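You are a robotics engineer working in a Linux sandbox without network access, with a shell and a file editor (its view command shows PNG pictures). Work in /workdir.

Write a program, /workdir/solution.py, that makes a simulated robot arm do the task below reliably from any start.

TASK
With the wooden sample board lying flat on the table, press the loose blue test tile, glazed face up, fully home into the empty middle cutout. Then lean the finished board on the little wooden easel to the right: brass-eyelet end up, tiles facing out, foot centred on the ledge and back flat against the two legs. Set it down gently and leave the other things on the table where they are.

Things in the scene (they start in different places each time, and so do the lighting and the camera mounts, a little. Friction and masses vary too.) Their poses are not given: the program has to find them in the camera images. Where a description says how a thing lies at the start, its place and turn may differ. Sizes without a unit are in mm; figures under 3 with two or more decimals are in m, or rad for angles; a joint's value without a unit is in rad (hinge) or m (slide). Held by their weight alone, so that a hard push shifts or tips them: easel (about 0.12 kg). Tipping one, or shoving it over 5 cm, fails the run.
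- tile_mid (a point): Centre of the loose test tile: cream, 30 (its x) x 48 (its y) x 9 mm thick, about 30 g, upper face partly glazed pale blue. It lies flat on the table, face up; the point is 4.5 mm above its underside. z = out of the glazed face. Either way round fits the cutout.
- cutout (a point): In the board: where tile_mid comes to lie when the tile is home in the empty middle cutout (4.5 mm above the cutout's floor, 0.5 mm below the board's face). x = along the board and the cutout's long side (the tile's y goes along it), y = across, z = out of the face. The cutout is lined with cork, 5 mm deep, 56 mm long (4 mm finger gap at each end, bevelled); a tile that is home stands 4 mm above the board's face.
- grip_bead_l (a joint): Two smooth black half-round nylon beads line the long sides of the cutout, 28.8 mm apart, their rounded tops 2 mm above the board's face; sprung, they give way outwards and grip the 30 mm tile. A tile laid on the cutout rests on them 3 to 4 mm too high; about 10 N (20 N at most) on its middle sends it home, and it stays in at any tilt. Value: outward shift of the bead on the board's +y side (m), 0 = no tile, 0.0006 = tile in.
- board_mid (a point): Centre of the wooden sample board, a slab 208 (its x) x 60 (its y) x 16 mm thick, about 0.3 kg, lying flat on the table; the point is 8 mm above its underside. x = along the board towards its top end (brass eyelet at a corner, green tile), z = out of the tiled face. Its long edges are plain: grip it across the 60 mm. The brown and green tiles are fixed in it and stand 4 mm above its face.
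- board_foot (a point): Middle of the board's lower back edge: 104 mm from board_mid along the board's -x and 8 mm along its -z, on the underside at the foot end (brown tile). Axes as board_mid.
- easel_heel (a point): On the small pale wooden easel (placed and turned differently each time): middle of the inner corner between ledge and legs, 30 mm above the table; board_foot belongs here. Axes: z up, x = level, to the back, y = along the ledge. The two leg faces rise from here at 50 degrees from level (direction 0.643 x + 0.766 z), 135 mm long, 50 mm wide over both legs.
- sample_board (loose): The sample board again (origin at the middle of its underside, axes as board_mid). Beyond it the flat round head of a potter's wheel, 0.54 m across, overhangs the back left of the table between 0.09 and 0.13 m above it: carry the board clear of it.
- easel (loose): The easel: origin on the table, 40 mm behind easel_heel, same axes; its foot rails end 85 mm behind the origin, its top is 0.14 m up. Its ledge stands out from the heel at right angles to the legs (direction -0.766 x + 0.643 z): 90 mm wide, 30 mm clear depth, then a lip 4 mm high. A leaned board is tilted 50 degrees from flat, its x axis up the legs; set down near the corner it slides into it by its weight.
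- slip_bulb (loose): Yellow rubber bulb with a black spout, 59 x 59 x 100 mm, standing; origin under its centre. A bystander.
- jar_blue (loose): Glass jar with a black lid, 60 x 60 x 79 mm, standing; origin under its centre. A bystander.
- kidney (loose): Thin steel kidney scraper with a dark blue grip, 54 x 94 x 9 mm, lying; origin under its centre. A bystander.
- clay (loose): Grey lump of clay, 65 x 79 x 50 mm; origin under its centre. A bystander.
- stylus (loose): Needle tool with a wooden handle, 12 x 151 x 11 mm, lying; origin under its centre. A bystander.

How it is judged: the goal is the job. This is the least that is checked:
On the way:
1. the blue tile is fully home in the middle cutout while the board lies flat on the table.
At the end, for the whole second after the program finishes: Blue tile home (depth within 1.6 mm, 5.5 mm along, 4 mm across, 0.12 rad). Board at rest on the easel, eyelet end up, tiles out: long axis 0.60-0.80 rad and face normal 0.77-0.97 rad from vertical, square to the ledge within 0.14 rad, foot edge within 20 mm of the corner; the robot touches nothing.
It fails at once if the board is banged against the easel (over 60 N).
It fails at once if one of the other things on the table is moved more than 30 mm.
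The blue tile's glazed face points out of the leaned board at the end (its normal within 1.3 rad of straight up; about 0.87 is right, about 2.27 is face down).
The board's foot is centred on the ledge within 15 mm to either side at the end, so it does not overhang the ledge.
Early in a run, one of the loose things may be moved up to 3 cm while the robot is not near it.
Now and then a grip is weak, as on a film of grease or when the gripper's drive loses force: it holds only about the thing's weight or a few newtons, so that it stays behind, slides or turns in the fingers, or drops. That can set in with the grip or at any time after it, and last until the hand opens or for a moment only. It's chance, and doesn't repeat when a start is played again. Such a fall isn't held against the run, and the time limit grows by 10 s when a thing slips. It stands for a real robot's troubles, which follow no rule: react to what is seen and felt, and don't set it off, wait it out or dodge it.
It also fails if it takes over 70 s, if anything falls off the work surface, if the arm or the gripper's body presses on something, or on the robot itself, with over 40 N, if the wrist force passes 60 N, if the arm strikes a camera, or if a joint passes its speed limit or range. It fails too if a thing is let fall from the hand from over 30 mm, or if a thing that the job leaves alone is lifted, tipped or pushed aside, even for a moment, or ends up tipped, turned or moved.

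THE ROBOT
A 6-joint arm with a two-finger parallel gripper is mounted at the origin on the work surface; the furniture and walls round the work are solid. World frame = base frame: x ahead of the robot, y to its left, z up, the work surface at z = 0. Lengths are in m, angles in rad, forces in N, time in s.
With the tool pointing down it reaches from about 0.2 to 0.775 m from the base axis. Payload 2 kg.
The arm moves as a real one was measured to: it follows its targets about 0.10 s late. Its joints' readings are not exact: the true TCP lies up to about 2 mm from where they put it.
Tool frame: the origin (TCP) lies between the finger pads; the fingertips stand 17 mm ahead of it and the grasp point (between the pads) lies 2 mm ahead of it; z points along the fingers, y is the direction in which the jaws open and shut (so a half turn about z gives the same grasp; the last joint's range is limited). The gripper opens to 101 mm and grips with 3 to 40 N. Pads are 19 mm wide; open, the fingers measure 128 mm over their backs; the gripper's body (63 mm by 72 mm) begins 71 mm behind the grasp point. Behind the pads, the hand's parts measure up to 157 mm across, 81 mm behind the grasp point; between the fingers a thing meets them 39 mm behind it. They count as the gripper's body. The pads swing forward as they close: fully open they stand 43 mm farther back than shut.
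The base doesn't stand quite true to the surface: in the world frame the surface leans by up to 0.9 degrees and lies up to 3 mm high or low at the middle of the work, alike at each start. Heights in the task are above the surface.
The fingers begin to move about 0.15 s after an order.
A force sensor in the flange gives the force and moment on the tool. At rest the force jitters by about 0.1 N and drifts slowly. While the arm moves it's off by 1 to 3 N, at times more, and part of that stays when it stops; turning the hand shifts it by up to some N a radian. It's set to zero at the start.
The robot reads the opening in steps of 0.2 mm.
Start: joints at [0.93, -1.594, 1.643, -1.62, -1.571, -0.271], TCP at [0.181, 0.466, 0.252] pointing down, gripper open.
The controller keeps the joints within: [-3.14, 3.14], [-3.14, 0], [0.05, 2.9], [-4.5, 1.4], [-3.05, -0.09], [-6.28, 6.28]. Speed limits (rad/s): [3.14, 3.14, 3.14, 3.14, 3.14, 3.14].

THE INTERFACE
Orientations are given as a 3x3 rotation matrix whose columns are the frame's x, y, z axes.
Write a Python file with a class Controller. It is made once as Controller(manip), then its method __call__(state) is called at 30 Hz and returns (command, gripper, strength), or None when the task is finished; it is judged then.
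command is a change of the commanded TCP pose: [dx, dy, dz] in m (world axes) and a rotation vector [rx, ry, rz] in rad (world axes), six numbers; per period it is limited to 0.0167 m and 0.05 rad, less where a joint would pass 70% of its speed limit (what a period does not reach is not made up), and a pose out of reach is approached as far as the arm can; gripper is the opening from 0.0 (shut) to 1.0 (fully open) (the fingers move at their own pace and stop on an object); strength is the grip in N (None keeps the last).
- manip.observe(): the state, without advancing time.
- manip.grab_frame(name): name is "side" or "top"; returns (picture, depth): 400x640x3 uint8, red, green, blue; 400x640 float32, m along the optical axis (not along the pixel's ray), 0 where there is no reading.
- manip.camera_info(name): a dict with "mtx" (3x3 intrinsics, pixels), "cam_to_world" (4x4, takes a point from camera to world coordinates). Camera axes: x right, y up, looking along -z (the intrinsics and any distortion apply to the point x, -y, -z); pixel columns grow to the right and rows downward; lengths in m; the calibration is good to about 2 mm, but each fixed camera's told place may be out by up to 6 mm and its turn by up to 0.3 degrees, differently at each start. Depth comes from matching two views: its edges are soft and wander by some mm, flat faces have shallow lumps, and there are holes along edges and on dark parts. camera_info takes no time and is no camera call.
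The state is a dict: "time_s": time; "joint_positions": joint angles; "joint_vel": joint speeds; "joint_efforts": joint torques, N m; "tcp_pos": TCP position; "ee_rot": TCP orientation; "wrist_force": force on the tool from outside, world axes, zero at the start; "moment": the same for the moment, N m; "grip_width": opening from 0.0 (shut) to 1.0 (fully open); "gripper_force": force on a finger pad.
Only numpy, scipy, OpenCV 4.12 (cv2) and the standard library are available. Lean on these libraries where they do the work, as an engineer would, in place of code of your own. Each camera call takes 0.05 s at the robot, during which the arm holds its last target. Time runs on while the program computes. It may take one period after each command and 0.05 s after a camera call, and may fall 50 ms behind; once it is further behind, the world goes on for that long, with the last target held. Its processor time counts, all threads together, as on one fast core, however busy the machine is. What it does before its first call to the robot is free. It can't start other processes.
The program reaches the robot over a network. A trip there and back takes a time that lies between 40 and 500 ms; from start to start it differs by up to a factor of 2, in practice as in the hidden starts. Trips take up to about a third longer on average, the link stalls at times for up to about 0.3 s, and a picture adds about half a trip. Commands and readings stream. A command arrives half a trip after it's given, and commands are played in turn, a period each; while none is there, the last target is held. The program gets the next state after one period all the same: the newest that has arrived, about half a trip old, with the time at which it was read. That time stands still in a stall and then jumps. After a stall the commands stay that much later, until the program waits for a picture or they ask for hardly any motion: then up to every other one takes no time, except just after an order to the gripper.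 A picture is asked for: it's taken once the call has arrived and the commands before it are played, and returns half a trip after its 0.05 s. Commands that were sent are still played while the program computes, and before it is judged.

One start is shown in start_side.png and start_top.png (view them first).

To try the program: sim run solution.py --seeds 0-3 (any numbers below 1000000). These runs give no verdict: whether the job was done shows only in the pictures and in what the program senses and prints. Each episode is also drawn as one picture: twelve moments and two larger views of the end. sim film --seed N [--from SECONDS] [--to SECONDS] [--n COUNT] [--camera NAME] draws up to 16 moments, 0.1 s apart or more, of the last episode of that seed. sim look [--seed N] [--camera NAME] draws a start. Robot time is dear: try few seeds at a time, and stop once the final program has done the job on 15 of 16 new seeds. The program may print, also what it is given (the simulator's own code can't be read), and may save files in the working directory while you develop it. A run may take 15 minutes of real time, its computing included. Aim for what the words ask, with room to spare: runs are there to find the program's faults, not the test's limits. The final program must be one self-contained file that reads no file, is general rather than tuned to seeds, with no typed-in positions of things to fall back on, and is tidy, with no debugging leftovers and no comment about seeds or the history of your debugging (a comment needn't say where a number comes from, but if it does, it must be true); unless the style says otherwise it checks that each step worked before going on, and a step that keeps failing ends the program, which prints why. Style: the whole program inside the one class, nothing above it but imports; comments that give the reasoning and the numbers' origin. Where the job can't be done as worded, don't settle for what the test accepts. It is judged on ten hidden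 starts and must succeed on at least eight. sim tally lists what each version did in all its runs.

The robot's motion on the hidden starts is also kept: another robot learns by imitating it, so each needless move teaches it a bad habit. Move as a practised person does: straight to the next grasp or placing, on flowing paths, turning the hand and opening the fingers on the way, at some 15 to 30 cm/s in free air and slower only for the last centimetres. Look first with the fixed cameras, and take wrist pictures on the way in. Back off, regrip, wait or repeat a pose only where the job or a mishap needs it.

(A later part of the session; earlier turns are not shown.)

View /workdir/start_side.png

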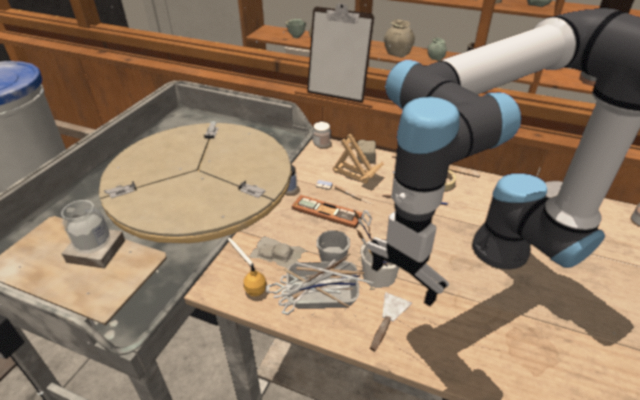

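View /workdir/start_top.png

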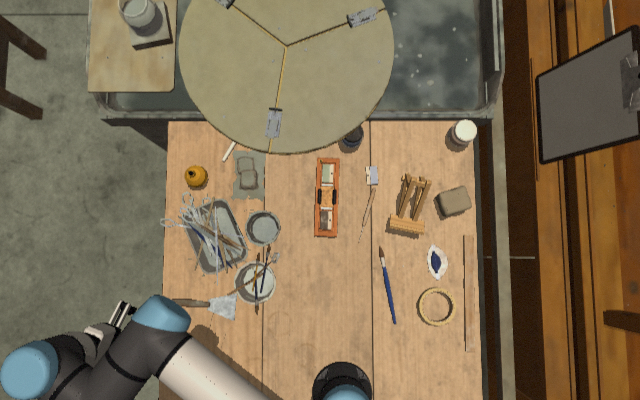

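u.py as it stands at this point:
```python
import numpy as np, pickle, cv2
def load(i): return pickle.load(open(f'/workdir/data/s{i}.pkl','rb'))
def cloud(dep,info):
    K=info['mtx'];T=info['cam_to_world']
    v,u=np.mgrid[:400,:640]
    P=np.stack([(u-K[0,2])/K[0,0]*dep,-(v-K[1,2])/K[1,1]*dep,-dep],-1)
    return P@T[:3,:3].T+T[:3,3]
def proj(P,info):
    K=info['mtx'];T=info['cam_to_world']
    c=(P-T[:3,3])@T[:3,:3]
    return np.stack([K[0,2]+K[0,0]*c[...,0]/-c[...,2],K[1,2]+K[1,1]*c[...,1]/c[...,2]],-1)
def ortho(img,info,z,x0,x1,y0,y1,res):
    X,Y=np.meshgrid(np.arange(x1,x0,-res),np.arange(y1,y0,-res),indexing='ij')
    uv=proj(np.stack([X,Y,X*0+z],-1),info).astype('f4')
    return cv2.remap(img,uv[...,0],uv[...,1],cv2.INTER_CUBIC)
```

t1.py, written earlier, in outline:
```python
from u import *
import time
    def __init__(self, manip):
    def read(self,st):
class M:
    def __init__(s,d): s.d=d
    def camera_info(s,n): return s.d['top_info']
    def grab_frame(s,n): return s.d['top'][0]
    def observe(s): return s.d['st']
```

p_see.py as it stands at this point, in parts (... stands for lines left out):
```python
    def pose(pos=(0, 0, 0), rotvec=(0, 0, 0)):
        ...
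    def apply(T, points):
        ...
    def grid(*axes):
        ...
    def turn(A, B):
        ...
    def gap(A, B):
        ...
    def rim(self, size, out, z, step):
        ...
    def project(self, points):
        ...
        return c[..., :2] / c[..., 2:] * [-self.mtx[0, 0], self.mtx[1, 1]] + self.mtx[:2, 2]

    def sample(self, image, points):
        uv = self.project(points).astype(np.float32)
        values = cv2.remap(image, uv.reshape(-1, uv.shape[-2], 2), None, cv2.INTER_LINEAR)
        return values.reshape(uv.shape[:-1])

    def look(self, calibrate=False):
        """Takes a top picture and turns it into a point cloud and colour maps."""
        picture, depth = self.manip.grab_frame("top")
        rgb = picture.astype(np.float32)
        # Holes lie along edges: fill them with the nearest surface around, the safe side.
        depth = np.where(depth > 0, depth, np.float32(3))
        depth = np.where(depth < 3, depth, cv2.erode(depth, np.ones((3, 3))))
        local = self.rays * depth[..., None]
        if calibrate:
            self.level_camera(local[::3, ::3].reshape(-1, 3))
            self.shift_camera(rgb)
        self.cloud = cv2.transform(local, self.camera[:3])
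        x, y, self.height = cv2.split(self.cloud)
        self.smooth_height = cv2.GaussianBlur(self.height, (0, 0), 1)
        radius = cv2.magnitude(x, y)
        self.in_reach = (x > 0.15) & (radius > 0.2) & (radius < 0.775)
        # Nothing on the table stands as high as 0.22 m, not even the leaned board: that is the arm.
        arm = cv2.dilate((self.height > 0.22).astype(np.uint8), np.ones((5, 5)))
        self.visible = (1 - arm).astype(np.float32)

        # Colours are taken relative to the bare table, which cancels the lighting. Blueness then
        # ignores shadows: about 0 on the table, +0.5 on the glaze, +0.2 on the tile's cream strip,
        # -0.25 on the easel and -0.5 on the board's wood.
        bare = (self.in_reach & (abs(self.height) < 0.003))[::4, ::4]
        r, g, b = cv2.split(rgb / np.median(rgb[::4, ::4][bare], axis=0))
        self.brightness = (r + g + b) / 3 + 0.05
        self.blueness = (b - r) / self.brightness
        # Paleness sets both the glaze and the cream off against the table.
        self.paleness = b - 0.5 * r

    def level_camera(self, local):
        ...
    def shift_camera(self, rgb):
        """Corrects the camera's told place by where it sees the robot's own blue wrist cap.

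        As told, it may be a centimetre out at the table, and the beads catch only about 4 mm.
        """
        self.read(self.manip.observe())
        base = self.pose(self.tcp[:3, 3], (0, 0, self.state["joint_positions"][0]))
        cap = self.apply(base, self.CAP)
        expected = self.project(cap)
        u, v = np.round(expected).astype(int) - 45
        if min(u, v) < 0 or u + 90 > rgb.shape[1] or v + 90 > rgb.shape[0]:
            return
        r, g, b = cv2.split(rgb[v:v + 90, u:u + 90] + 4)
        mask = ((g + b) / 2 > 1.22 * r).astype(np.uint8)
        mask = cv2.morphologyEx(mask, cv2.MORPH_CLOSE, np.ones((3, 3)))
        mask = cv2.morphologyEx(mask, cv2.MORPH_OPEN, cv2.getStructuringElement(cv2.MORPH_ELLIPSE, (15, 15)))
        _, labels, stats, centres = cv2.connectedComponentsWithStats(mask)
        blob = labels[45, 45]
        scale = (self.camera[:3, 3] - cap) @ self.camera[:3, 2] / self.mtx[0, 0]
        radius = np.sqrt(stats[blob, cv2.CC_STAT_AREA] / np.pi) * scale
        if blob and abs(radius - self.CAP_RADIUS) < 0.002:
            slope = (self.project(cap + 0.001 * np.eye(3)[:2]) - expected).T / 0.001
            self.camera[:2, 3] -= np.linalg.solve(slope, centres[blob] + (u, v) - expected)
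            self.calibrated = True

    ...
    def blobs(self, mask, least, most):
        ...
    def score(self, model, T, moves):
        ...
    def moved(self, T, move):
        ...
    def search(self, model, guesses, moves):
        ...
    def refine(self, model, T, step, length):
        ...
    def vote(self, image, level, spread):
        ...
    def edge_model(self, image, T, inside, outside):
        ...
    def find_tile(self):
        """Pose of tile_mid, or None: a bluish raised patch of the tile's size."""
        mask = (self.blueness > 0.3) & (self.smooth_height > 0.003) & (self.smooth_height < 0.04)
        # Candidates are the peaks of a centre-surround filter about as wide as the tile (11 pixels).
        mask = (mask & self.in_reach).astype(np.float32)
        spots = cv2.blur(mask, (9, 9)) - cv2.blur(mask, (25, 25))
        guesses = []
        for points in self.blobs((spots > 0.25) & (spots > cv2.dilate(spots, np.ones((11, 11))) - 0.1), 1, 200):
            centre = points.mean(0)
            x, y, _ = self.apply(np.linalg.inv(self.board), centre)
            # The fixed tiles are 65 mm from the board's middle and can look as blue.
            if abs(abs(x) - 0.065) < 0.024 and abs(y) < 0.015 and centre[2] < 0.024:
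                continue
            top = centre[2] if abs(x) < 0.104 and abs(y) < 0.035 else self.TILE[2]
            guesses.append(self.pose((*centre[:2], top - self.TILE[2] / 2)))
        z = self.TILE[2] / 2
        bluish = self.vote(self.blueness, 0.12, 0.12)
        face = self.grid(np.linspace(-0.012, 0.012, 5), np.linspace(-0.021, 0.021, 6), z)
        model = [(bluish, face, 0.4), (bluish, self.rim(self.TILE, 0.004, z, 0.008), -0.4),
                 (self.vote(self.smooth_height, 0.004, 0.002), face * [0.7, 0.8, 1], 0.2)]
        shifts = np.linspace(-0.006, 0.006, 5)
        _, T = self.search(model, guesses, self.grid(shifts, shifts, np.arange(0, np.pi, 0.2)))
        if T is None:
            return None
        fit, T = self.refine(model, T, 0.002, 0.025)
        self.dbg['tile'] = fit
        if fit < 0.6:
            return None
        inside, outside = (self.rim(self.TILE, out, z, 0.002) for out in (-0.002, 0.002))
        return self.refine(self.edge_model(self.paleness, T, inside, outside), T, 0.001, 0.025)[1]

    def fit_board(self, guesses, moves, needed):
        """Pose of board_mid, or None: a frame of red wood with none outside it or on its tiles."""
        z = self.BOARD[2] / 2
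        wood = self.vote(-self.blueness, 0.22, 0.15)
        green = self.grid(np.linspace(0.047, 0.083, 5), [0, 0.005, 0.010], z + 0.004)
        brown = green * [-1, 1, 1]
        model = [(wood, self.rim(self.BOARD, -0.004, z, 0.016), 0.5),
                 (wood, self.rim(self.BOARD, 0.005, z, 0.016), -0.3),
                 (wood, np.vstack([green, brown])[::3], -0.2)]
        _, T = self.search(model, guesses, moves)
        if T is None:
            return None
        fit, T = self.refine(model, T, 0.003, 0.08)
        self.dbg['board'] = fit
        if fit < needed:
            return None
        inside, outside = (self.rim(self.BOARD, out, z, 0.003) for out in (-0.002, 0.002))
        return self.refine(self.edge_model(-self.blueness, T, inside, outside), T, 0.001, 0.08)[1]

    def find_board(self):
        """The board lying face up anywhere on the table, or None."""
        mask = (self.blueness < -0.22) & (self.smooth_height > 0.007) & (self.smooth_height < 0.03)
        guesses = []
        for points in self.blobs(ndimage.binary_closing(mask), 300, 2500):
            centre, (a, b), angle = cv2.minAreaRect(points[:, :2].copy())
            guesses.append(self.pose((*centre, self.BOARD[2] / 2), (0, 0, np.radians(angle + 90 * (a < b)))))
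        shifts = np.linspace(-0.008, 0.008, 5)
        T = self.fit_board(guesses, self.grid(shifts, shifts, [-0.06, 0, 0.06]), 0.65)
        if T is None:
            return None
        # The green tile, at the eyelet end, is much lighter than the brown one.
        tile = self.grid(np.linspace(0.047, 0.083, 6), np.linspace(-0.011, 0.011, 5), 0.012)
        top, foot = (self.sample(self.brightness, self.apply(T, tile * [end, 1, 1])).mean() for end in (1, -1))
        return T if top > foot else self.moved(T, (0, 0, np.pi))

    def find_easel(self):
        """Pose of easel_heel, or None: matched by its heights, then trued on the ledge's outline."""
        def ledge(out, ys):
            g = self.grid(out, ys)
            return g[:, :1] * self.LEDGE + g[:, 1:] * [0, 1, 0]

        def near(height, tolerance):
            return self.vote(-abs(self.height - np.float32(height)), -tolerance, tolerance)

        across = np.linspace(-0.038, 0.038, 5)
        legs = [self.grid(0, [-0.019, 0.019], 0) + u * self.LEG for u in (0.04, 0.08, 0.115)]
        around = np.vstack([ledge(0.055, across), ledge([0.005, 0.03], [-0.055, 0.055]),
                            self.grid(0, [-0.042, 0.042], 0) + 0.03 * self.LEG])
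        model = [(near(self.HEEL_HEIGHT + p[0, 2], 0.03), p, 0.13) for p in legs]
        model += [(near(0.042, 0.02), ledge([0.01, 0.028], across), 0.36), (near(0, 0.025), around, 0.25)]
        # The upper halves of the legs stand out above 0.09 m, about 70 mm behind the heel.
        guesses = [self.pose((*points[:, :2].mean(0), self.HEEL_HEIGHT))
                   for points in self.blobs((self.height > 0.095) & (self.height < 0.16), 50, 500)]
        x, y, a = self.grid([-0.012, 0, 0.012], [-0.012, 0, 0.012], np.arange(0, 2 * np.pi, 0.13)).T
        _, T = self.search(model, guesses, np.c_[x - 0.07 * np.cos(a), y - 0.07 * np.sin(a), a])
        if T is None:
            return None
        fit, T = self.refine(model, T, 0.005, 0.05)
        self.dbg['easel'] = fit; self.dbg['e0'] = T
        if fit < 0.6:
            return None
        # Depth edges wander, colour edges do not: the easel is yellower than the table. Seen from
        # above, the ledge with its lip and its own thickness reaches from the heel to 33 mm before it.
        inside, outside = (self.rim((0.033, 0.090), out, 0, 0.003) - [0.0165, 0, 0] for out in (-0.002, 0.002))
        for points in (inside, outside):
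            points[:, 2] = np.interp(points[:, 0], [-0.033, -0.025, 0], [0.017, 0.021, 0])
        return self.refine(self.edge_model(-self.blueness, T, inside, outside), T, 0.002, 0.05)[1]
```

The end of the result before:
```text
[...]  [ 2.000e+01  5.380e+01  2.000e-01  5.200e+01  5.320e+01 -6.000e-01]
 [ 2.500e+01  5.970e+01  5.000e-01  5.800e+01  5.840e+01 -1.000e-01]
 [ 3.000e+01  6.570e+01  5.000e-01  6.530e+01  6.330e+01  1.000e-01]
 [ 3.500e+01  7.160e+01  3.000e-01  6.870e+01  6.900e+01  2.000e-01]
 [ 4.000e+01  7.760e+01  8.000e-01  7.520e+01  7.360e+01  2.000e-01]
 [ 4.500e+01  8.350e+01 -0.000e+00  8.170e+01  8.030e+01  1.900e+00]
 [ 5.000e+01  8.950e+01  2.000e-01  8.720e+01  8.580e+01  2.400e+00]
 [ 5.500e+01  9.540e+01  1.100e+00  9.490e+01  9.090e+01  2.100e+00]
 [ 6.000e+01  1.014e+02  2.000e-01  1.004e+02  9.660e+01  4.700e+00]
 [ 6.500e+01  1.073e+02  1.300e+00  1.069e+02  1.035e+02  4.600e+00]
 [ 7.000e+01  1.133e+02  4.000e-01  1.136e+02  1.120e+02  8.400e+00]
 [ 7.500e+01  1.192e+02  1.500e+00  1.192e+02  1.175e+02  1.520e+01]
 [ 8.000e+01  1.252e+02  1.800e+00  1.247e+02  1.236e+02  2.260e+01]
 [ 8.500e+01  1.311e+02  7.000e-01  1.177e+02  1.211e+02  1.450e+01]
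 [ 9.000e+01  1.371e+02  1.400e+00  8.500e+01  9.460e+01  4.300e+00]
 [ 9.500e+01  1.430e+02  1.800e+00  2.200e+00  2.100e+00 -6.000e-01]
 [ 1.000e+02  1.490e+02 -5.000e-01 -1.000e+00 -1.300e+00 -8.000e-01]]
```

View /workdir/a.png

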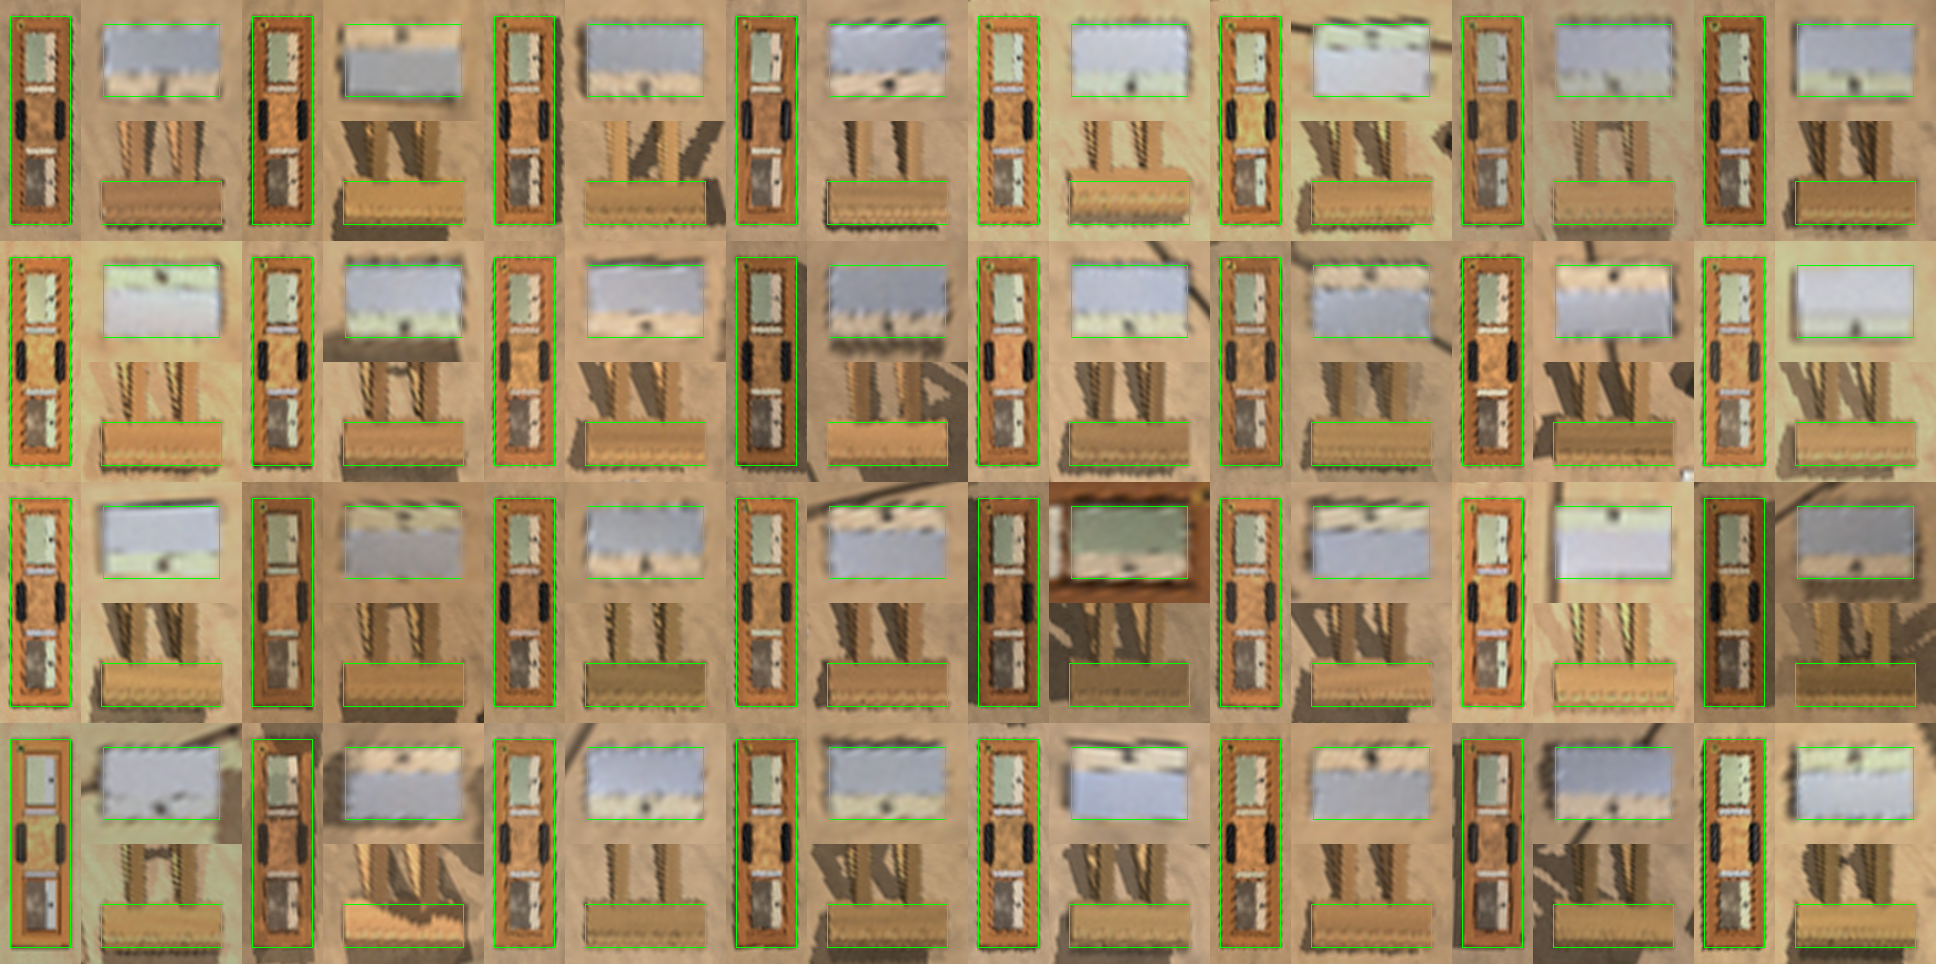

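```bash
cd /workdir; python3 - <<'E'
s=open('p_head.py').read()+'''
    # The gripper: full opening, and how far the shut fingertips stand ahead of the TCP.
    STROKE = 0.101
    TIP = 0.017
    # Fingertips above the underside of what they grip. The tile comes to rest 3.5 mm below the
    # beads' tops, so the tips stay just clear of them; on the board they stay clear of the legs.
    TILE_TIP_GAP = 0.0035
    BOARD_TIP_GAP = 0.0025
    # Grips that hold many times the weight, yet let a thing slide before anything is strained.
    TILE_GRIP = 12
    BOARD_GRIP = 22

    def __init__(self, manip):
        cv2.setNumThreads(1)
        self.manip = manip
        self.dbg = {}
        self.to_table = np.linalg.inv(self.pose((0, 0, self.TABLE_HEIGHT), self.TABLE_LEAN))
        info = manip.camera_info("top")
        self.mtx = np.array(info["mtx"])
        self.camera = self.to_table @ info["cam_to_world"]
        self.calibrated = False
        v, u = np.mgrid[:400, :640].astype(np.float32)
        (fx, _, cx), (_, fy, cy) = self.mtx[:2].tolist()
        self.rays = np.dstack([(u - cx) / fx, (cy - v) / fy, -np.ones_like(u)])
        self.scene_depth = np.full((400, 640), 3, np.float32)
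        self.read(manip.observe())
        self.target = self.tcp
        self.opening, self.strength = self.STROKE, self.TILE_GRIP
        self.board = self.tile = self.easel = None
        self.steps = self.job()

    def __call__(self, state):
        self.read(state)
        try:
            target = next(self.steps)
        except StopIteration:
            return None
        except self.Stop as why:
            print("Stopped:", why)
            return None
        change = np.array([target[:3, 3] - self.target[:3, 3], self.turn(self.target, target)])
        self.target = target
        return (change @ self.to_table[:3, :3]).ravel(), self.opening / self.STROKE, self.strength

    def read(self, state):
        tcp = self.pose(state["tcp_pos"])
        tcp[:3, :3] = state["ee_rot"]
        self.state = state
        self.tcp = self.to_table @ tcp
        self.force = self.to_table[:3, :3] @ state["wrist_force"]
        self.width = state["grip_width"] * self.STROKE
'''+open('p_see.py').read()
def R(a,b):
    global s
    assert a in s,a
    s=s.replace(a,b)
def RR(a,z,b): R(s[s.index(a):s.index(z,s.index(a))],b)
R("def look(self, calibrate=False):","def look(self, survey=False):")
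R('''point cloud and colour maps."""
        picture, depth = self.manip.grab_frame("top")
''','''point cloud and colour maps.

        A survey, taken with the hand raised and still, also corrects the camera's pose and
        renews the obstacles; what the arm hides is kept from earlier surveys.
        """
        picture, depth = self.manip.grab_frame("top")
        self.read(self.manip.observe())
''')
R("if calibrate:","if survey:")
R('''        self.read(self.manip.observe())
        base =''','        base =')
RR("        # Nothing on the table stands","\n        # Colours",'''        # Whatever is above 0.26 m is the arm; the hand below that is drawn in from its pose.
        arm = cv2.dilate((self.height > 0.26).astype(np.uint8), np.ones((5, 5)))
        for low, high in self.hand(self.width):
            corners = self.project(self.apply(self.tcp, self.grid(*zip(low, high))))
            cv2.fillConvexPoly(arm, cv2.convexHull(np.round(corners).astype(np.int32)), 1)
        self.visible = (1 - cv2.dilate(arm, np.ones((5, 5)))).astype(np.float32)
        if survey:
            clear = cv2.erode(self.visible, np.ones((5, 5))) > 0
            self.scene_depth[clear] = cv2.medianBlur(depth, 3)[clear]
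            scene = cv2.transform(self.rays * self.scene_depth[..., None], self.camera[:3])
            # 5 mm is above the depth noise and below the needle tool's handle.
            self.obstacles = scene[(scene[..., 2] > 0.005) & (scene[..., 0] > 0.15) & (scene[..., 0] < 0.85)]
''')
RR("        guesses = []\n        for points in self.blobs((spots","        z = self.TILE[2] / 2",'''        guesses = []
        for points in self.blobs((spots > 0.25) & (spots > cv2.dilate(spots, np.ones((11, 11))) - 0.1), 1, 200):
            centre = points.mean(0)
            x, y, _ = self.apply(np.linalg.inv(self.board), centre)
            on_board = abs(x) < 0.104 and abs(y) < 0.035
            top = self.sample(self.smooth_height, centre + face * [0.5, 0.3, 0]).mean() if on_board else self.TILE[2]
            # The fixed tiles, 65 mm from the board's middle and 20 mm high, can look as blue.
            if not (on_board and abs(x) > 0.041 and abs(y) < 0.017 and top < 0.0255):
                guesses.append(self.pose((*centre[:2], top - z)))
''')
R('''        z = self.TILE[2] / 2
        bluish''','        bluish')
f='''        face = self.grid(np.linspace(-0.012, 0.012, 5), np.linspace(-0.021, 0.021, 6), z)
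'''
R(f,'')
R('''        mask = (self.blueness > 0.3) & (self.smooth_height > 0.003) & (self.smooth_height < 0.04)
''','''        z = self.TILE[2] / 2
'''+f+'''        mask = (self.blueness > 0.3) & (self.smooth_height > 0.003) & (self.smooth_height < 0.035)
''')
RR("        # Depth edges wander, colour","        for points in (inside",'''        # Seen from above, the ledge with its lip and its own thickness reaches from the heel to
        # 33 mm before it. Its depth edges wander but cannot be mistaken for its shadow, so they
        # choose the outline, and its colour edges then sharpen it.
        inside, outside = (self.rim((0.033, 0.090), out, 0, 0.004) - [0.0165, 0, 0] for out in (-0.0025, 0.0025))
''')
R('''        return self.refine(self.edge_model(-self.blueness, T, inside, outside), T, 0.002, 0.05)[1]
''','''        raised = self.edge_model(np.minimum(self.height, 0.04) * 10, T, inside, outside)
        _, T = self.search(raised, [T], self.grid(np.linspace(-0.012, 0.012, 9), [-0.004, 0, 0.004], [-0.07, 0, 0.07]))
        raised = [(image, points, weight / 3) for image, points, weight in raised]
        return self.refine(raised + self.edge_model(-self.blueness, T, inside, outside), T, 0.0015, 0.05)[1]
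''')
RR("    def find_board(self)","        # The green tile, at",'''    def onto_face(self, T):
        """T tilted and raised onto the board's face as the depth picture shows it."""
        points = self.cloud[self.in_reach & (self.visible > 0) & (self.height > 0.008)]
        for band in (0.04, 0.015, 0.007, 0.007):
            p = self.apply(np.linalg.inv(T), points) - [0, 0, self.BOARD[2] / 2]
            p = p[(abs(p) < [0.096, 0.024, band]).all(1)]
            if len(p) < 60:
                break
            p[:, 2] -= 0.004 * ((abs(p[:, 1]) < 0.015) & (abs(p[:, 0]) < 0.089))  # the tiles stand proud
            a, b, c = np.linalg.lstsq(np.c_[p[:, :2], np.ones(len(p))], p[:, 2], rcond=None)[0]
            T = T @ self.pose((0, 0, c), (np.arctan(b), -np.arctan(a), 0))
        return T

    def track_board(self, T, reach):
        """The board, perhaps half hidden, in the plane of T and within `reach` (x, y) of it."""
        xs, ys = (np.arange(-r, r + 0.001, 0.005) for r in reach)
        return self.fit_board([T], self.grid(xs, ys, [-0.16, -0.08, 0, 0.08, 0.16]))

    def find_board(self):
        """The board lying face up anywhere, flat or propped on something, or None."""
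        # The easel is nearly as brown as the board, so the cut is set by the brownest wood in sight.
        brown = (self.smooth_height > 0.007) & (self.visible > 0) & self.in_reach & (self.blueness < -0.22)
        if brown.sum() < 300:
            return None
        brown &= self.blueness < 0.75 * np.sort(self.blueness[brown])[250]
        shifts = np.linspace(-0.008, 0.008, 5)
        for points in sorted(self.blobs(ndimage.binary_closing(brown), 250, 2500), key=len, reverse=True):
            centre, (a, b), angle = cv2.minAreaRect(points[:, :2].copy())
            T = self.pose((*centre, self.BOARD[2] / 2), (0, 0, np.radians(angle + 90 * (a < b))))
            seen = self.onto_face(self.pose((0, 0, np.median(points[:, 2]) - self.BOARD[2])) @ T)
            propped = seen[2, 3] > T[2, 3] + 0.004
            T = self.fit_board([seen if propped else T], self.grid(shifts, shifts, [-0.06, 0, 0.06]))
            if T is not None:
                break
        else:
            return None
''')
R("def fit_board(self, guesses, moves, needed):","def fit_board(self, guesses, moves):")
R('''        _, T = self.search(model, guesses, moves)
        if T is None:
            return None
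''','''        _, T = self.search(model, guesses, moves)
''')
R('''        self.dbg['board'] = fit
        if fit < needed:
''','''        in_sight = self.sample(self.visible, self.apply(T, model[0][1])).mean()
        self.dbg['board'] = fit; self.dbg['sight'] = in_sight
        if in_sight < 0.2 or fit < 0.65 * in_sight:
''')
s+='''
    # ------------------------------------------------------------------ the hand and its paths

    def tip_reach(self, width):
        """How far the fingertips stand ahead of the TCP at an opening.

        They swing on links; 55 mm with a 3 mm offset fits table touches at five openings.
        """
        return self.TIP - np.sqrt(0.055 ** 2 - 0.003 ** 2) + np.sqrt(0.055 ** 2 - (width / 2 + 0.003) ** 2)

    def hand(self, width):
        """The hand as boxes (low corner, high corner) in the tool frame: fingers, links, body, wrist."""
        tip, back, knuckle = self.tip_reach(width), width / 2 + 0.0135, width / 2 + 0.028
        return np.array([[(-0.010, -back, tip - 0.030), (0.010, back, tip)],
                         [(-0.016, -knuckle, -0.090), (0.016, knuckle, tip - 0.030)],
                         [(-0.032, -0.036, -0.170), (0.032, 0.036, -0.069)],
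                         [(-0.042, -0.042, -0.270), (0.042, 0.042, -0.170)]])

    def hand_on(self, thing, height, width, yaw=0.0):
        """The hand facing down a thing's z, its fingertips `height` along that axis."""
        return thing @ self.pose((0, 0, height + self.tip_reach(width)), (0, 0, yaw)) @ self.pose(rotvec=(np.pi, 0, 0))

    def least_turn(self, poses):
        return min(poses, key=lambda T: np.linalg.norm(self.turn(self.target, T)))

    def obstacles_near(self, a, b, skip=None, size=None):
        """Obstacle points around the way from pose a to pose b, without the thing at `skip`."""
        ends = np.array([a[:2, 3], b[:2, 3]])
        p = self.obstacles
        p = p[((p[:, :2] > ends.min(0) - 0.13) & (p[:, :2] < ends.max(0) + 0.13)).all(1)]
        if skip is not None:
            # The margin takes in the thing's soft depth edges.
            p = p[(abs(self.apply(np.linalg.inv(skip), p)) > size / 2 + [0.005, 0.005, 0.012]).any(1)]
        return p

    def clearance(self, T, boxes, points):
        """Least distance from the boxes, carried at T, to the points; negative inside."""
        p = ((points - T[:3, 3]) @ T[:3, :3]).T
        return min(np.maximum(low[:, None] - p, p - high[:, None]).max(0).min(initial=1) for low, high in boxes)

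    def route(self, goal, boxes, points, margin, turn_by=0.85):
        """The lowest smooth arc from the target to `goal` that keeps `margin` from the points.

        It leaves and arrives along the fingers; where an end is tighter than the margin, the
        arc need only be no tighter than that end.
        """
        start, points = self.target, points[::2]
        needed = min(margin, *(self.clearance(T, boxes, points) - 0.002 for T in (start, goal)))
        best = (-np.inf, None)
        for height in min(start[2, 3], goal[2, 3]) + np.array([0.06, 0.085, 0.11, 0.15, 0.2]):
            out, back = (-T[:3, 2] * max(height - T[2, 3], 0) for T in (start, goal))
            via = [start[:3, 3] + out * k for k in (0.5, 1) if out.any()]
            via += [goal[:3, 3] + back * k for k in (1, 0.5) if back.any()]
            path = self.path(goal, via, (0.15 * out.any(), turn_by if back.any() else 1))
            room = min(self.clearance(path(s), boxes, points) for s in np.linspace(0.1, 0.9, 13))
            if room > best[0]:
                best = (room, path)
            if room >= needed:
                break
        return best[1]

    def path(self, goal, via=(), turning=(0, 1)):
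        """A function from 0..1 to poses: a spline from the target to `goal`, drawn towards the
        `via` points, on which the hand turns within the `turning` interval."""
        start = self.target
        control = np.array([start[:3, 3], *via, goal[:3, 3]])
        k = min(2, len(control) - 1)
        spline = BSpline(np.r_[[0] * k, np.linspace(0, 1, len(control) - k + 1), [1] * k], control, k)
        turn = self.turn(start, goal)

        def at(s):
            share = min(max((s - turning[0]) / (turning[1] - turning[0]), 0), 1)
            T = self.pose(rotvec=turn * share ** 2 * (3 - 2 * share)) @ start
            T[:3, 3] = spline(s)
            return T
        return at

    def follow(self, path, speed=0.28, leave=0.28, arrive=0.28, alarm=None):
        """Plays a path, easing in and out; returns False if `alarm` cut it short.

        `leave` and `arrive` are the speeds at its ends. Turning is held to 1.3 rad/s, inside
        the 0.05 rad a period that the controller accepts.
        """
        s = np.linspace(0, 1, 61)
        poses = np.array([path(x) for x in s])
        step = np.linalg.norm(np.diff(poses[:, :3, 3], axis=0), axis=1)
        angle = np.linalg.norm(np.diff(poses[:, :3, :3], axis=0), axis=(1, 2)) / np.sqrt(2)
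        done = np.cumsum(step) - step / 2
        pace = np.minimum(speed, np.minimum(leave + 6 * done, arrive + 5 * (step.sum() - done)))
        clock = np.r_[0, np.cumsum(np.hypot(step / pace, angle / 1.3) + 1e-6)]
        # Smoothing a constant pace with a 0.3 s window gives the ease at both ends.
        ticks = np.convolve(np.ones(int(clock[-1] / self.DT) + 1), np.hanning(11)[1:-1])
        for x in np.interp(np.cumsum(ticks) / ticks.sum() * clock[-1], clock, s):
            if alarm is not None and alarm():
                return False
            yield path(x)
        return True

    def wait(self, until, longest):
        """Holds the target until a condition is met, for at most `longest` seconds."""
        for _ in range(int(longest / self.DT)):
            if until():
                return True
            yield self.target
        return False

    def arrive(self, within=0.0007):
        """Lets the arm, which runs late, catch up with its target."""
        return (yield from self.wait(lambda: self.gap(self.tcp, self.target) < within, 0.8))

    def close_on(self, width, strength):
        """Shuts the fingers on a thing, taking a picture meanwhile; True if it is that wide."""
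        self.opening, self.strength = max(width - 0.012, 0), strength
        yield self.target
        self.look()
        yield from self.wait(lambda: self.state["gripper_force"] > 0.7 * strength or self.width < width - 0.006, 1.0)
        return abs(self.width - width) < 0.003

    def open_to(self, width):
        self.opening = width
        yield from self.wait(lambda: self.width > width - 0.003, 1.2)

    def creep(self, direction, distance, limit, enough):
        """Feels along `direction` until enough(force) or `distance`; returns the opposing force.

        Contacts are stiff (about 25 N/mm, measured on the table) and readings come late, so the
        target never leads the last reading by more than would raise the force to `limit`.
        """
        start, zero, travel, force = self.target, self.force, 0.0, 0.0
        for _ in range(int(8 / self.DT)):
            force = (zero - self.force) @ direction
            reached = (self.tcp[:3, 3] - start[:3, 3]) @ direction
            if enough(force) or reached > distance - 0.0003:
                break
            lead = reached + (limit - force) / 25e3
            travel = min(travel + 0.012 * self.DT, distance, max(lead, 0))
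            yield self.pose(direction * travel) @ start
        return force

    # ------------------------------------------------------------------ the job

    def job(self):
        for _ in range(3):
            self.look(survey=True)
            self.board = self.find_board()
            self.tile = None if self.board is None else self.find_tile()
            if self.tile is not None:
                break
        else:
            raise self.Stop("cannot see the " + ("board" if self.board is None else "blue tile"))
        for step in (self.seat_tile, self.lean_board):
            for attempt in range(4):
                fault = yield from step(attempt > 0)
                if fault is None:
                    break
                print(f"{self.state['time_s']:.1f} s: {fault}")
            else:
                raise self.Stop(f"four tries failed; in the last, {fault}")
        print("Done: the tile is home and the board leans on the easel.")

    def survey_from_beside(self, spot, room, hand):
        """Moves to where the arm leaves `room` round a spot in the top camera's view, and looks.

        The hand stops short of the spot on the robot's side, turned like `hand`.
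        """
        bearing = np.arctan2(-spot[1], -spot[0])
        side = np.sign(np.cross(-spot, self.target[:3, 3] - spot)[2])
        way = np.array([np.cos(bearing + 0.25 * side), np.sin(bearing + 0.25 * side), 0])
        goal, eye = hand.copy(), self.camera[:3, 3]
        for back in np.arange(0.05, 0.4, 0.01):
            goal[:3, 3] = spot * [1, 1, 0] + back * way + 0.12 * self.UP
            # Gripper body and wrist cap each hide a disc of about 60 mm radius on the table.
            parts = goal[:3, 3] + np.outer([0.07, self.CAP[2]], self.UP)
            hidden = eye + (parts - eye) * eye[2] / (eye[2] - parts[:, 2:])
            if np.linalg.norm((hidden - spot)[:, :2], axis=1).min() > room + 0.06 or np.hypot(*goal[:2, 3]) < 0.28:
                break
        points = self.obstacles_near(self.target, goal)
        yield from self.follow(self.route(goal, self.hand(self.opening), points[points[:, 2] > 0.03], 0.03))
        yield from self.arrive(0.002)
        self.look(survey=True)

    # ---- the tile

    def tile_grasp(self):
        """The (hand pose, width) that grips the tile with the most room around the hand.

        Across the tile is best: the jaws centre it between the beads and already stand right
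        for the board. Gripping its ends, off its middle or aslant is for tight corners.
        """
        points = self.obstacles_near(self.tile, self.tile, self.tile, self.TILE)
        points = points[np.linalg.norm((points - self.tile[:3, 3])[:, :2], axis=1) < 0.06 + 0.5 * points[:, 2]]
        best = (-np.inf, None, None)
        for (width, yaw, slide), shift, tilt in itertools.product(
                [(self.TILE[0], np.pi / 2, 0.012), (self.TILE[1], 0, 0.005)],
                [0, -0.5, 0.5, -1, 1], [0, -0.2, 0.2, -0.4, 0.4]):
            cost = 0.001 * (yaw == 0) + 0.002 * abs(shift) + 0.012 * abs(tilt)
            if 0.008 - cost <= best[0]:
                continue
            # The lower corner of the 19 mm wide tips keeps the gap.
            height = self.TILE_TIP_GAP - self.TILE[2] / 2 + 0.0095 * abs(np.sin(tilt))
            tips = self.tile @ self.pose(rotvec=(0, 0, yaw)) @ self.pose((shift * slide, 0, height), (0, tilt, 0))
            hand = self.least_turn([self.hand_on(tips, 0, width, half) for half in (0, np.pi)])
            # Open fingers swing down as they shut: check them at the depth they end at.
            boxes = self.hand(width + 0.012)
            boxes[0, 1, 2] = self.tip_reach(width)
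            value = min(self.clearance(hand, boxes, points), 0.008) - cost
            if value > best[0]:
                best = (value, hand, width)
                self.dbg['grasp'] = (width, shift, tilt, round(float(value + cost), 4))
        return best[1:]

    def seat_tile(self, again):
        """Picks the tile up, lays it on the beads and presses it home; returns a fault or None."""
        # A second look from close by catches anything that has moved and calibrates the camera.
        grasp, width = self.tile_grasp()
        self.opening = width + 0.012
        upright = self.hand_on(np.eye(4), 0, 0, np.arctan2(grasp[1, 0], grasp[0, 0]))
        for room in (0.09 if again else 0.055, 0.2):
            yield from self.survey_from_beside(self.tile[:3, 3], room, upright)
            self.update_board()
            tile = self.find_tile()
            if tile is not None and self.calibrated:
                break
        else:
            raise self.Stop("cannot see the " + ("blue tile lying face up" if tile is None else "wrist cap"))
        self.tile = tile

        lie = np.linalg.inv(self.board) @ tile
        if not (abs(lie[0, 3]) < 0.005 and abs(lie[1, 3]) < 0.0025 and abs(lie[0, 0]) < 0.1):
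            fault = yield from self.lay_tile()
            if fault:
                return fault
        return (yield from self.press_tile())

    def update_board(self):
        """Follows the flat board in the latest picture, in case it has been moved."""
        for reach in (0.005, 0.04):
            board = self.track_board(self.board, (reach, reach))
            if board is not None and self.gap(board, self.board) < reach * 1.5:
                self.board = board
                return

    def lay_tile(self):
        grasp, width = self.tile_grasp()
        self.opening = width + 0.012
        points = self.obstacles_near(self.target, grasp, self.tile, self.TILE)
        yield from self.follow(self.route(grasp, self.hand(self.opening), points, 0.012, 0.6), arrive=0.04)
        if not (yield from self.close_on(width, self.TILE_GRIP)):
            yield from self.open_to(width + 0.012)
            return "the fingers missed the tile"
        self.update_board()

        # On the beads the tile's middle lies up to 4 mm above home, which is 0.5 mm below the face.
        on_beads = self.board @ self.pose((0, 0, self.BOARD[2] / 2 + 0.0037))
        held = np.linalg.inv(self.tile) @ grasp
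        goal = self.least_turn([self.moved(on_beads, (0, 0, a)) @ held for a in (np.pi / 2, -np.pi / 2)])
        corners = self.apply(np.linalg.inv(held), self.grid(*zip(-self.TILE / 2, self.TILE / 2)))
        boxes = np.vstack([self.hand(width), [[corners.min(0), corners.max(0)]]])
        points = self.obstacles_near(grasp, goal, self.tile, self.TILE)
        # The lowest arc already clears everything as low as the board.
        path = self.route(goal, boxes, points[points[:, 2] > 0.03], 0.012, 0.75)
        kept = yield from self.follow(path, leave=0.08, arrive=0.02, alarm=lambda: self.width < width - 0.004)
        yield from self.arrive(0.001)
        self.tile = self.pose((*(self.tcp @ np.linalg.inv(held))[:2, 3] - self.tile[:2, 3], 0)) @ self.tile
        yield from self.open_to(width + 0.006)
        return None if kept else "the tile slipped out of the fingers"

    def press_tile(self):
        """Presses on the tile's middle with shut fingers; their final height tells if it is home."""
        home = self.BOARD[2] / 2 + 0.004
        above = self.least_turn([self.hand_on(self.board, home + 0.007, 0, half) for half in (0, np.pi)])
        # The fingers may shut only once their tips are above the tile.
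        yield from self.follow(self.path(above))
        self.opening, self.strength = 0, 40
        yield from self.wait(lambda: self.width < 0.004, 1.5)
        yield from self.arrive()

        def proud():
            return self.tcp[2, 3] - self.TIP - self.board[2, 3] - home

        # 20 N is the most the beads need; less will do once the tile is down.
        force = yield from self.creep(-self.UP, 0.010, 30, lambda f: f > (16 if proud() < 0 else 24))
        self.dbg['press'] = (force, proud())
        # Without the tile the fingers would land on the beads, 2 mm lower, or between them.
        if force > 15 and -0.0018 < proud() < 0.0005:
            return None
        fault = f"the tile is not home: the press ended {1000 * proud():+.1f} mm off at {force:.0f} N"
        yield from self.follow(self.path(self.pose(0.01 * self.UP) @ above))
        return fault

    # ---- the board

    def leaned(self):
        """Pose of board_mid when the board stands in the easel's corner."""
        return self.easel @ self.pose(rotvec=(0, -self.LEAN, 0)) @ self.pose(self.BOARD * [0.5, 0, 0.5])

    def lean_board(self, again):
        """Carries the board to the easel and sets it down; returns a fault or None."""
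        width = self.BOARD[1]
        if again:
            raise self.Stop("todo")
        grasp = self.least_turn([self.hand_on(self.board, self.BOARD_TIP_GAP - self.BOARD[2] / 2, width, half)
                                 for half in (0, np.pi)])
        # Off the tile by a hair; the tips then swing up as they open, and go down beside the board.
        self.opening = width + 0.014
        yield self.pose(0.0015 * self.UP) @ self.target
        yield from self.wait(lambda: self.width > width, 1.5)
        yield from self.follow(self.path(grasp), arrive=0.04)
        if not (yield from self.close_on(width, self.BOARD_GRIP)):
            return "the fingers missed the board"
        self.easel = self.find_easel()
        if self.easel is None:
            raise self.Stop("cannot see the easel")

        held = np.linalg.inv(self.board) @ grasp
        ready = self.leaned() @ self.pose((0.025, 0, 0.012))
        if not (yield from self.follow(self.board_route(ready, held), 0.24, leave=0.06, arrive=0.08,
                                       alarm=lambda: self.width < width - 0.004)):
            return "the board slipped out of the fingers"
        yield from self.arrive(0.002)
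        self.look()
        exp = self.tcp @ np.linalg.inv(held)
        self.dbg['inhand'] = (exp, self.onto_face(exp), self.track_board(exp, (0.04, 0.005)))

        path = self.path(self.leaned() @ self.pose((0.003, 0, 0.0025)) @ held,
                         [(self.leaned() @ self.pose((0.012, 0, 0.005)) @ held)[:3, 3]])
        yield from self.follow(path, 0.08, arrive=0.015)
        yield from self.arrive()
        f0 = self.force
        force = yield from self.creep(-self.UP, 0.009, 16, lambda f: f > 2.5)
        self.dbg['set'] = ((self.force - f0) @ self.easel[:3, :3], (np.linalg.inv(self.leaned()) @ self.tcp @ np.linalg.inv(held))[:3, 3] * 1e3)
        yield from self.open_to(width + 0.014)
        yield from self.follow(self.path(self.target @ self.pose((0, 0, -0.07))), leave=0.06)
        self.look()
        exp = self.leaned()
        self.dbg['final'] = (exp, self.onto_face(exp), self.track_board(exp, (0.03, 0.02)))

    def board_route(self, ready, held):
        """A path that lifts the board, tilts it on the way and brings it to the legs from the front.

        It swings wider and higher only if the wheel, the jar or the easel would come too close.
        """
        start, goal = self.target, ready @ held
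        points = self.obstacles_near(start, goal, self.board, self.BOARD + 0.004)[::2]
        corners = self.apply(np.linalg.inv(held), self.grid(*zip(-self.BOARD / 2, self.BOARD / 2)))
        boxes = np.vstack([self.hand(self.BOARD[1])[:2], [[corners.min(0), corners.max(0)]]])
        best = (-np.inf, None)
        for wide in (0, 0.02, 0.04, 0.07):
            away = wide * ready[:3, 2]
            via = [start[:3, 3] - 0.04 * start[:3, 2], start[:3, 3] + 0.11 * self.UP + away,
                   goal[:3, 3] + 0.04 * ready[:3, 2] + away]
            via[1] += 0.2 * (via[2] - via[1])
            path = self.path(goal, via, (0.12, 0.75))
            room = min(self.clearance(path(s), boxes, points) for s in np.linspace(0.25, 0.8, 12))
            if room > best[0]:
                best = (room, path)
            if room > 0.018:
                break
        self.dbg['route'] = (wide, best[0], min(self.apply(path(s), corners)[:, 2].min() for s in np.linspace(0.25, 0.8, 12)))
        return best[1]
'''
open('solution.py','w').write(s)
E
cat > devtail.py <<'E'

import pickle
Base=Controller
class Controller(Base):
    def __init__(s,m):
        s.log=[];s.n=0;s.t0=0
        np.set_printoptions(precision=2,suppress=True,legacy='1.25',linewidth=200)
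        s.id=str(m.camera_info('top')['cam_to_world'][0][3])[2:8]
        s.pics=[]
        class M:
            observe=m.observe;camera_info=m.camera_info
            def grab_frame(n):
                f=m.grab_frame(n);s.pics.append(dict(top=[f],st=m.observe(),top_info=m.camera_info('top'),cam=s.camera.copy()));return f
        Base.__init__(s,M);print('id',s.id)
    def rel(s,A,B):
        if B is None: return None
        D=np.linalg.inv(A)@B;return np.r_[D[:3,3]*1e3,np.degrees(Rotation.from_matrix(D[:3,:3]).as_rotvec())].round(1)
    def __call__(s,st):
        old=(s.board,s.tile,s.easel)
        r=Base.__call__(s,st)
        s.log.append((st,s.target,s.opening,s.tcp))
        o=[]
        for n,a,b in zip('BTE',old,(s.board,s.tile,s.easel)):
            if a is not b and b is not None: o.append(f'{n}{s.rel(np.eye(4),b)[[0,1,2,5]]}')
        for k,v in s.dbg.items():
            if k in('inhand','final'): v=[s.rel(v[0],x) for x in v[1:]]
            if k=='e0': continue
            o.append(f'{k}={np.round(v,2) if np.isscalar(v) else " ".join(str(x if x is None else np.round(x,4)) for x in v)}')
        s.dbg.clear()
        if o: print('%.1f'%st['time_s'],*o)
        if r is None:
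            pickle.dump(s.log,open(f'/workdir/data/log{s.id}.pkl','wb'))
            for i,p in enumerate(s.pics): pickle.dump(p,open(f'/workdir/data/p{s.id}_{i}.pkl','wb'))
        return r
E
cat > go.sh <<'E'
cat solution.py devtail.py $2 > dev.py; sim run dev.py --seeds $1 | sed 's/peaks (forces.*limit)//'
E
cat > t2.py <<'E'
from u import *
import time
from solution import Controller
from t1 import M,patch
o=[]
for i in range(32):
    d=load(i);c=Controller(M(d));t=[time.time()]
    c.look(True);t+=[time.time()];c.board=b=c.find_board();t+=[time.time()];c.tile=ti=c.find_tile();t+=[time.time()];c.easel=e=c.find_easel();t+=[time.time()]
    c.tile_grasp();t+=[time.time()]
    c.target=g=c.hand_on(b,-.0055,.06);c.board_route(c.leaned()@c.pose((.025,0,.012)),np.linalg.inv(b)@g);t+=[time.time()]
    f=lambda T:None if T is None else np.r_[T[:3,3]*1e3,np.degrees(np.arctan2(T[1,0],T[0,0]))].round().astype(int)
    print(i,f(b),f(ti),f(e),c.dbg['grasp'],np.round(c.dbg['route'],3),(np.diff(t)*1e3).astype(int))
E
python3 t2.py
```

```text
Traceback (most recent call last):
ValueError: not enough values to unpack (expected 2, got 0)

During handling of the above exception, another exception occurred:

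Traceback (most recent call last):
  File "/workdir/t2.py", line 8, in <module>
    c.look(True);t+=[time.time()];c.board=b=c.find_board();t+=[time.time()];c.tile=ti=c.find_tile();t+=[time.time()];c.easel=e=c.find_easel();t+=[time.time()]
                                                                                      ~~~~~~~~~~~^^
  File "/workdir/solution.py", line 277, in find_tile
    x, y, _ = self.apply(np.linalg.inv(self.board), centre)
                         ~~~~~~~~~~~~~^^^^^^^^^^^^
numpy.linalg.LinAlgError: 0-dimensional array given. Array must be at least two-dimensional
```

```bash
cd /workdir; cat > ed.py <<'E'
s=open('/workdir/solution.py').read()
def R(a,b):
    global s
    assert s.count(a)==1,(s.count(a),a)
    s=s.replace(a,b);open('/workdir/solution.py','w').write(s)
def RR(a,z,b): R(s[s.index(a):s.index(z,s.index(a))],b)
E
python3 - <<'E'
from ed import R,RR
RR("    def find_board(self)","    def find_easel",'''    def find_board(self):
        """The board lying face up anywhere, flat or propped on something, or None."""
        shifts = np.linspace(-0.008, 0.008, 5)
        # Lying flat, its height parts it from the easel; propped, only its browner wood does.
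        for brown, highest in ((-0.22, 0.03), (-0.3, 0.23), (-0.36, 0.23), (-0.44, 0.23)):
            mask = (self.blueness < brown) & (self.smooth_height > 0.007) & (self.smooth_height < highest)
            for points in self.blobs(cv2.morphologyEx(np.uint8(mask), cv2.MORPH_CLOSE, np.ones((3, 3))) > 0, 250, 2500):
                centre, (a, b), angle = cv2.minAreaRect(points[:, :2].copy())
                flat = self.pose((*centre, self.BOARD[2] / 2), (0, 0, np.radians(angle + 90 * (a < b))))
                seen = self.onto_face(self.pose((0, 0, np.median(points[:, 2]) - self.BOARD[2])) @ flat)
                T = self.fit_board([seen if seen[2, 3] > flat[2, 3] + 0.004 else flat],
                                   self.grid(shifts, shifts, [-0.06, 0, 0.06]))
                if T is not None:
                    # The green tile, at the eyelet end, is much lighter than the brown one.
                    tile = self.grid(np.linspace(0.047, 0.083, 6), np.linspace(-0.011, 0.011, 5), 0.012)
                    top, foot = self.sample(self.brightness, self.apply(T, [tile, tile * [-1, 1, 1]])).mean(1)
                    return T if top > foot else self.moved(T, (0, 0, np.pi))
        return None

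''')
E
python3 t2.py
```

```text
0 [484  36   8 -17] [ 457 -127    4    9] [ 555 -151   30  -14] (np.float64(0.03), 0, 0, 0.008) [0.02  0.02  0.054] [43 38 62 42  4 37]
1 [486  38   8  15] [ 464 -161    4    2] [ 568 -148   30  -19] (np.float64(0.048), 0, 0, 0.008) [0.07  0.022 0.062] [36 45 70 40  9 53]
2 [476  39   8 -14] [ 524 -144    4  147] [ 573 -176   30  -26] (np.float64(0.048), 0, 0, 0.0071) [0.   0.02 0.05] [38 37 79 49 20 18]
3 [490  94   8   3] [ 400 -148    4   76] [ 555 -192   30  -22] (np.float64(0.03), 0, 0, 0.008) [0.07  0.011 0.062] [39 40 88 56  3 79]
4 [494  49   8 -15] [ 435 -192    4  149] [ 563 -213   30  -23] (np.float64(0.048), 0, 0, 0.008) [0.07  0.013 0.062] [ 40  42 112  54  14  65]
5 [490  69   8  -8] [410 -90   4  97] [ 471 -182   30  -25] (np.float64(0.03), 0, 0, 0.008) [0.07  0.014 0.062] [45 38 94 48  4 49]
6 [478  65   8  -4] [ 449 -158    4  163] [ 549 -157   30  -19] (np.float64(0.048), 0, 0, 0.008) [0.07  0.021 0.062] [44 28 87 47 22 59]
7 [484  61   8  -9] [ 411 -150    4   -2] [ 492 -187   30  -10] (np.float64(0.048), 0, 0, 0.008) [0.07  0.018 0.063] [ 46  39 105  59  10  55]
8 [488   4   8  10] [ 402 -199    4  138] [ 574 -220   30  -19] (np.float64(0.03), 0, 0, 0.008) [0.02  0.019 0.053] [44 33 86 40  3 26]
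9 [498  86   8   9] [ 446 -131    4  167] [ 501 -161   30  -11] (np.float64(0.048), 0, 0, 0.008) [0.07  0.015 0.062] [46 38 95 60 16 44]
10 [474 105   8  11] [ 448 -145    4   82] [ 510 -166   30  -17] (np.float64(0.03), -1, 0, 0.0013) [0.04  0.022 0.057] [70 35 66 45 31 43]
11 [494  32   8 -16] [ 467 -154    4   22] [ 568 -176   30  -24] (np.float64(0.03), 0, 0, 0.008) [0.07  0.012 0.062] [52 39 78 50  4 66]
12 [488  23   8  -5] [ 429 -101    4  142] [ 500 -147   30  -18] (np.float64(0.048), 0, 0, 0.008) [0.07  0.021 0.062] [53 25 86 36 13 44]
13 [491  75   8  -8] [587 -78   4 120] [ 531 -168   30  -25] (np.float64(0.03), 0, 0, 0.008) [0.07  0.009 0.062] [66 36 66 32  3 57]
14 [492  44   8  13] [534 -68   4 169] [ 452 -193   30  -11] (np.float64(0.03), 0, 0, 0.008) [0.02  0.02  0.053] [55 33 45 42  4 19]
15 [484  30   8  10] [ 454 -173    4    0] [ 566 -202   30  -10] (np.float64(0.03), 0, 0, 0.008) [0.04  0.023 0.057] [54 33 56 42  3 45]
16 [465  52   8 -10] [ 406 -139    4   86] [ 484 -192   30  -12] (np.float64(0.03), 0, 0, 0.008) [0.02  0.025 0.054] [56 34 89 48  3 25]
17 [498  19   8  -5] [ 407 -135    4   98] [ 535 -204   30  -14] (np.float64(0.03), 0, 0, 0.008) [0.07  0.015 0.062] [55 30 94 43  5 57]
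18 [493  27   8 -14] [ 480 -122    4   11] [ 558 -158   30  -15] (np.float64(0.048), 0, 0, 0.008) [0.07  0.02  0.063] [56 29 67 45 10 54]
19 [510  23   8 -15] [530 -94   4  75] [ 462 -148   30  -16] (np.float64(0.048), 0, 0, 0.008) [0.07  0.017 0.063] [53 42 75 40 17 33]
20 [499  45   8 -11] [ 445 -188    4   94] [ 560 -216   30   -8] (np.float64(0.03), 0, 0, 0.008) [0.07  0.011 0.063] [52 34 81 38  3 62]
21 [497  33   8 -14] [ 654 -136    4   82] [ 494 -175   30  -23] (np.float64(0.048), 0.5, 0, 0.008) [0.07  0.019 0.062] [61 46 62 47 24 49]
22 [486  82   8   5] [ 431 -109    4    2] [ 509 -163   30  -12] (np.float64(0.048), 0, 0, 0.008) [0.07  0.015 0.062] [54 26 80 36  7 53]
23 [503  30   8 -14] [ 416 -107    4   55] [ 475 -169   30  -22] (np.float64(0.03), 0, 0, 0.008) [0.07  0.013 0.062] [63 28 43 32  3 36]
24 [467  71   8   0] [493 -85   4  69] [ 542 -145   30  -24] (np.float64(0.03), 0, 0, 0.008) [0.02  0.019 0.053] [60 37 70 48  5 40]
25 [484  -4   8  -4] [ 434 -186    4   69] [ 541 -235   30  -11] (np.float64(0.03), 0, 0, 0.008) [0.    0.019 0.05 ] [52 34 76 37  3 14]
26 [477  41   8   7] [ 464 -112    4   30] [ 535 -153   30  -24] (np.float64(0.03), 0, 0, 0.008) [0.04  0.018 0.057] [55 30 80 32  3 39]
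27 [490  43   8  -6] [ 479 -146    4   75] [ 579 -178   30  -22] (np.float64(0.03), 0, 0, 0.008) [0.07  0.016 0.062] [48 30 92 40  3 59]
28 [501  40   8 -16] [ 471 -185    4   93] [ 567 -212   30   -8] (np.float64(0.048), 0, 0, 0.0047) [0.07  0.014 0.062] [51 31 68 45 17 50]
29 [489  19   8  14] [ 494 -142    4   52] [ 570 -169   30  -13] (np.float64(0.03), 0, 0, 0.008) [0.04  0.022 0.057] [50 31 54 30  3 33]
30 [460  19   8   3] [453 -83   4  35] [ 490 -195   30  -23] (np.float64(0.03), 0, 0, 0.008) [0.    0.021 0.05 ] [41 32 44 44  3 13]
31 [497  34   8  17] [ 478 -161    4   38] [ 548 -204   30  -26] (np.float64(0.03), 0, 0, 0.008) [0.07  0.019 0.062] [50 27 67 27  3 41]
```

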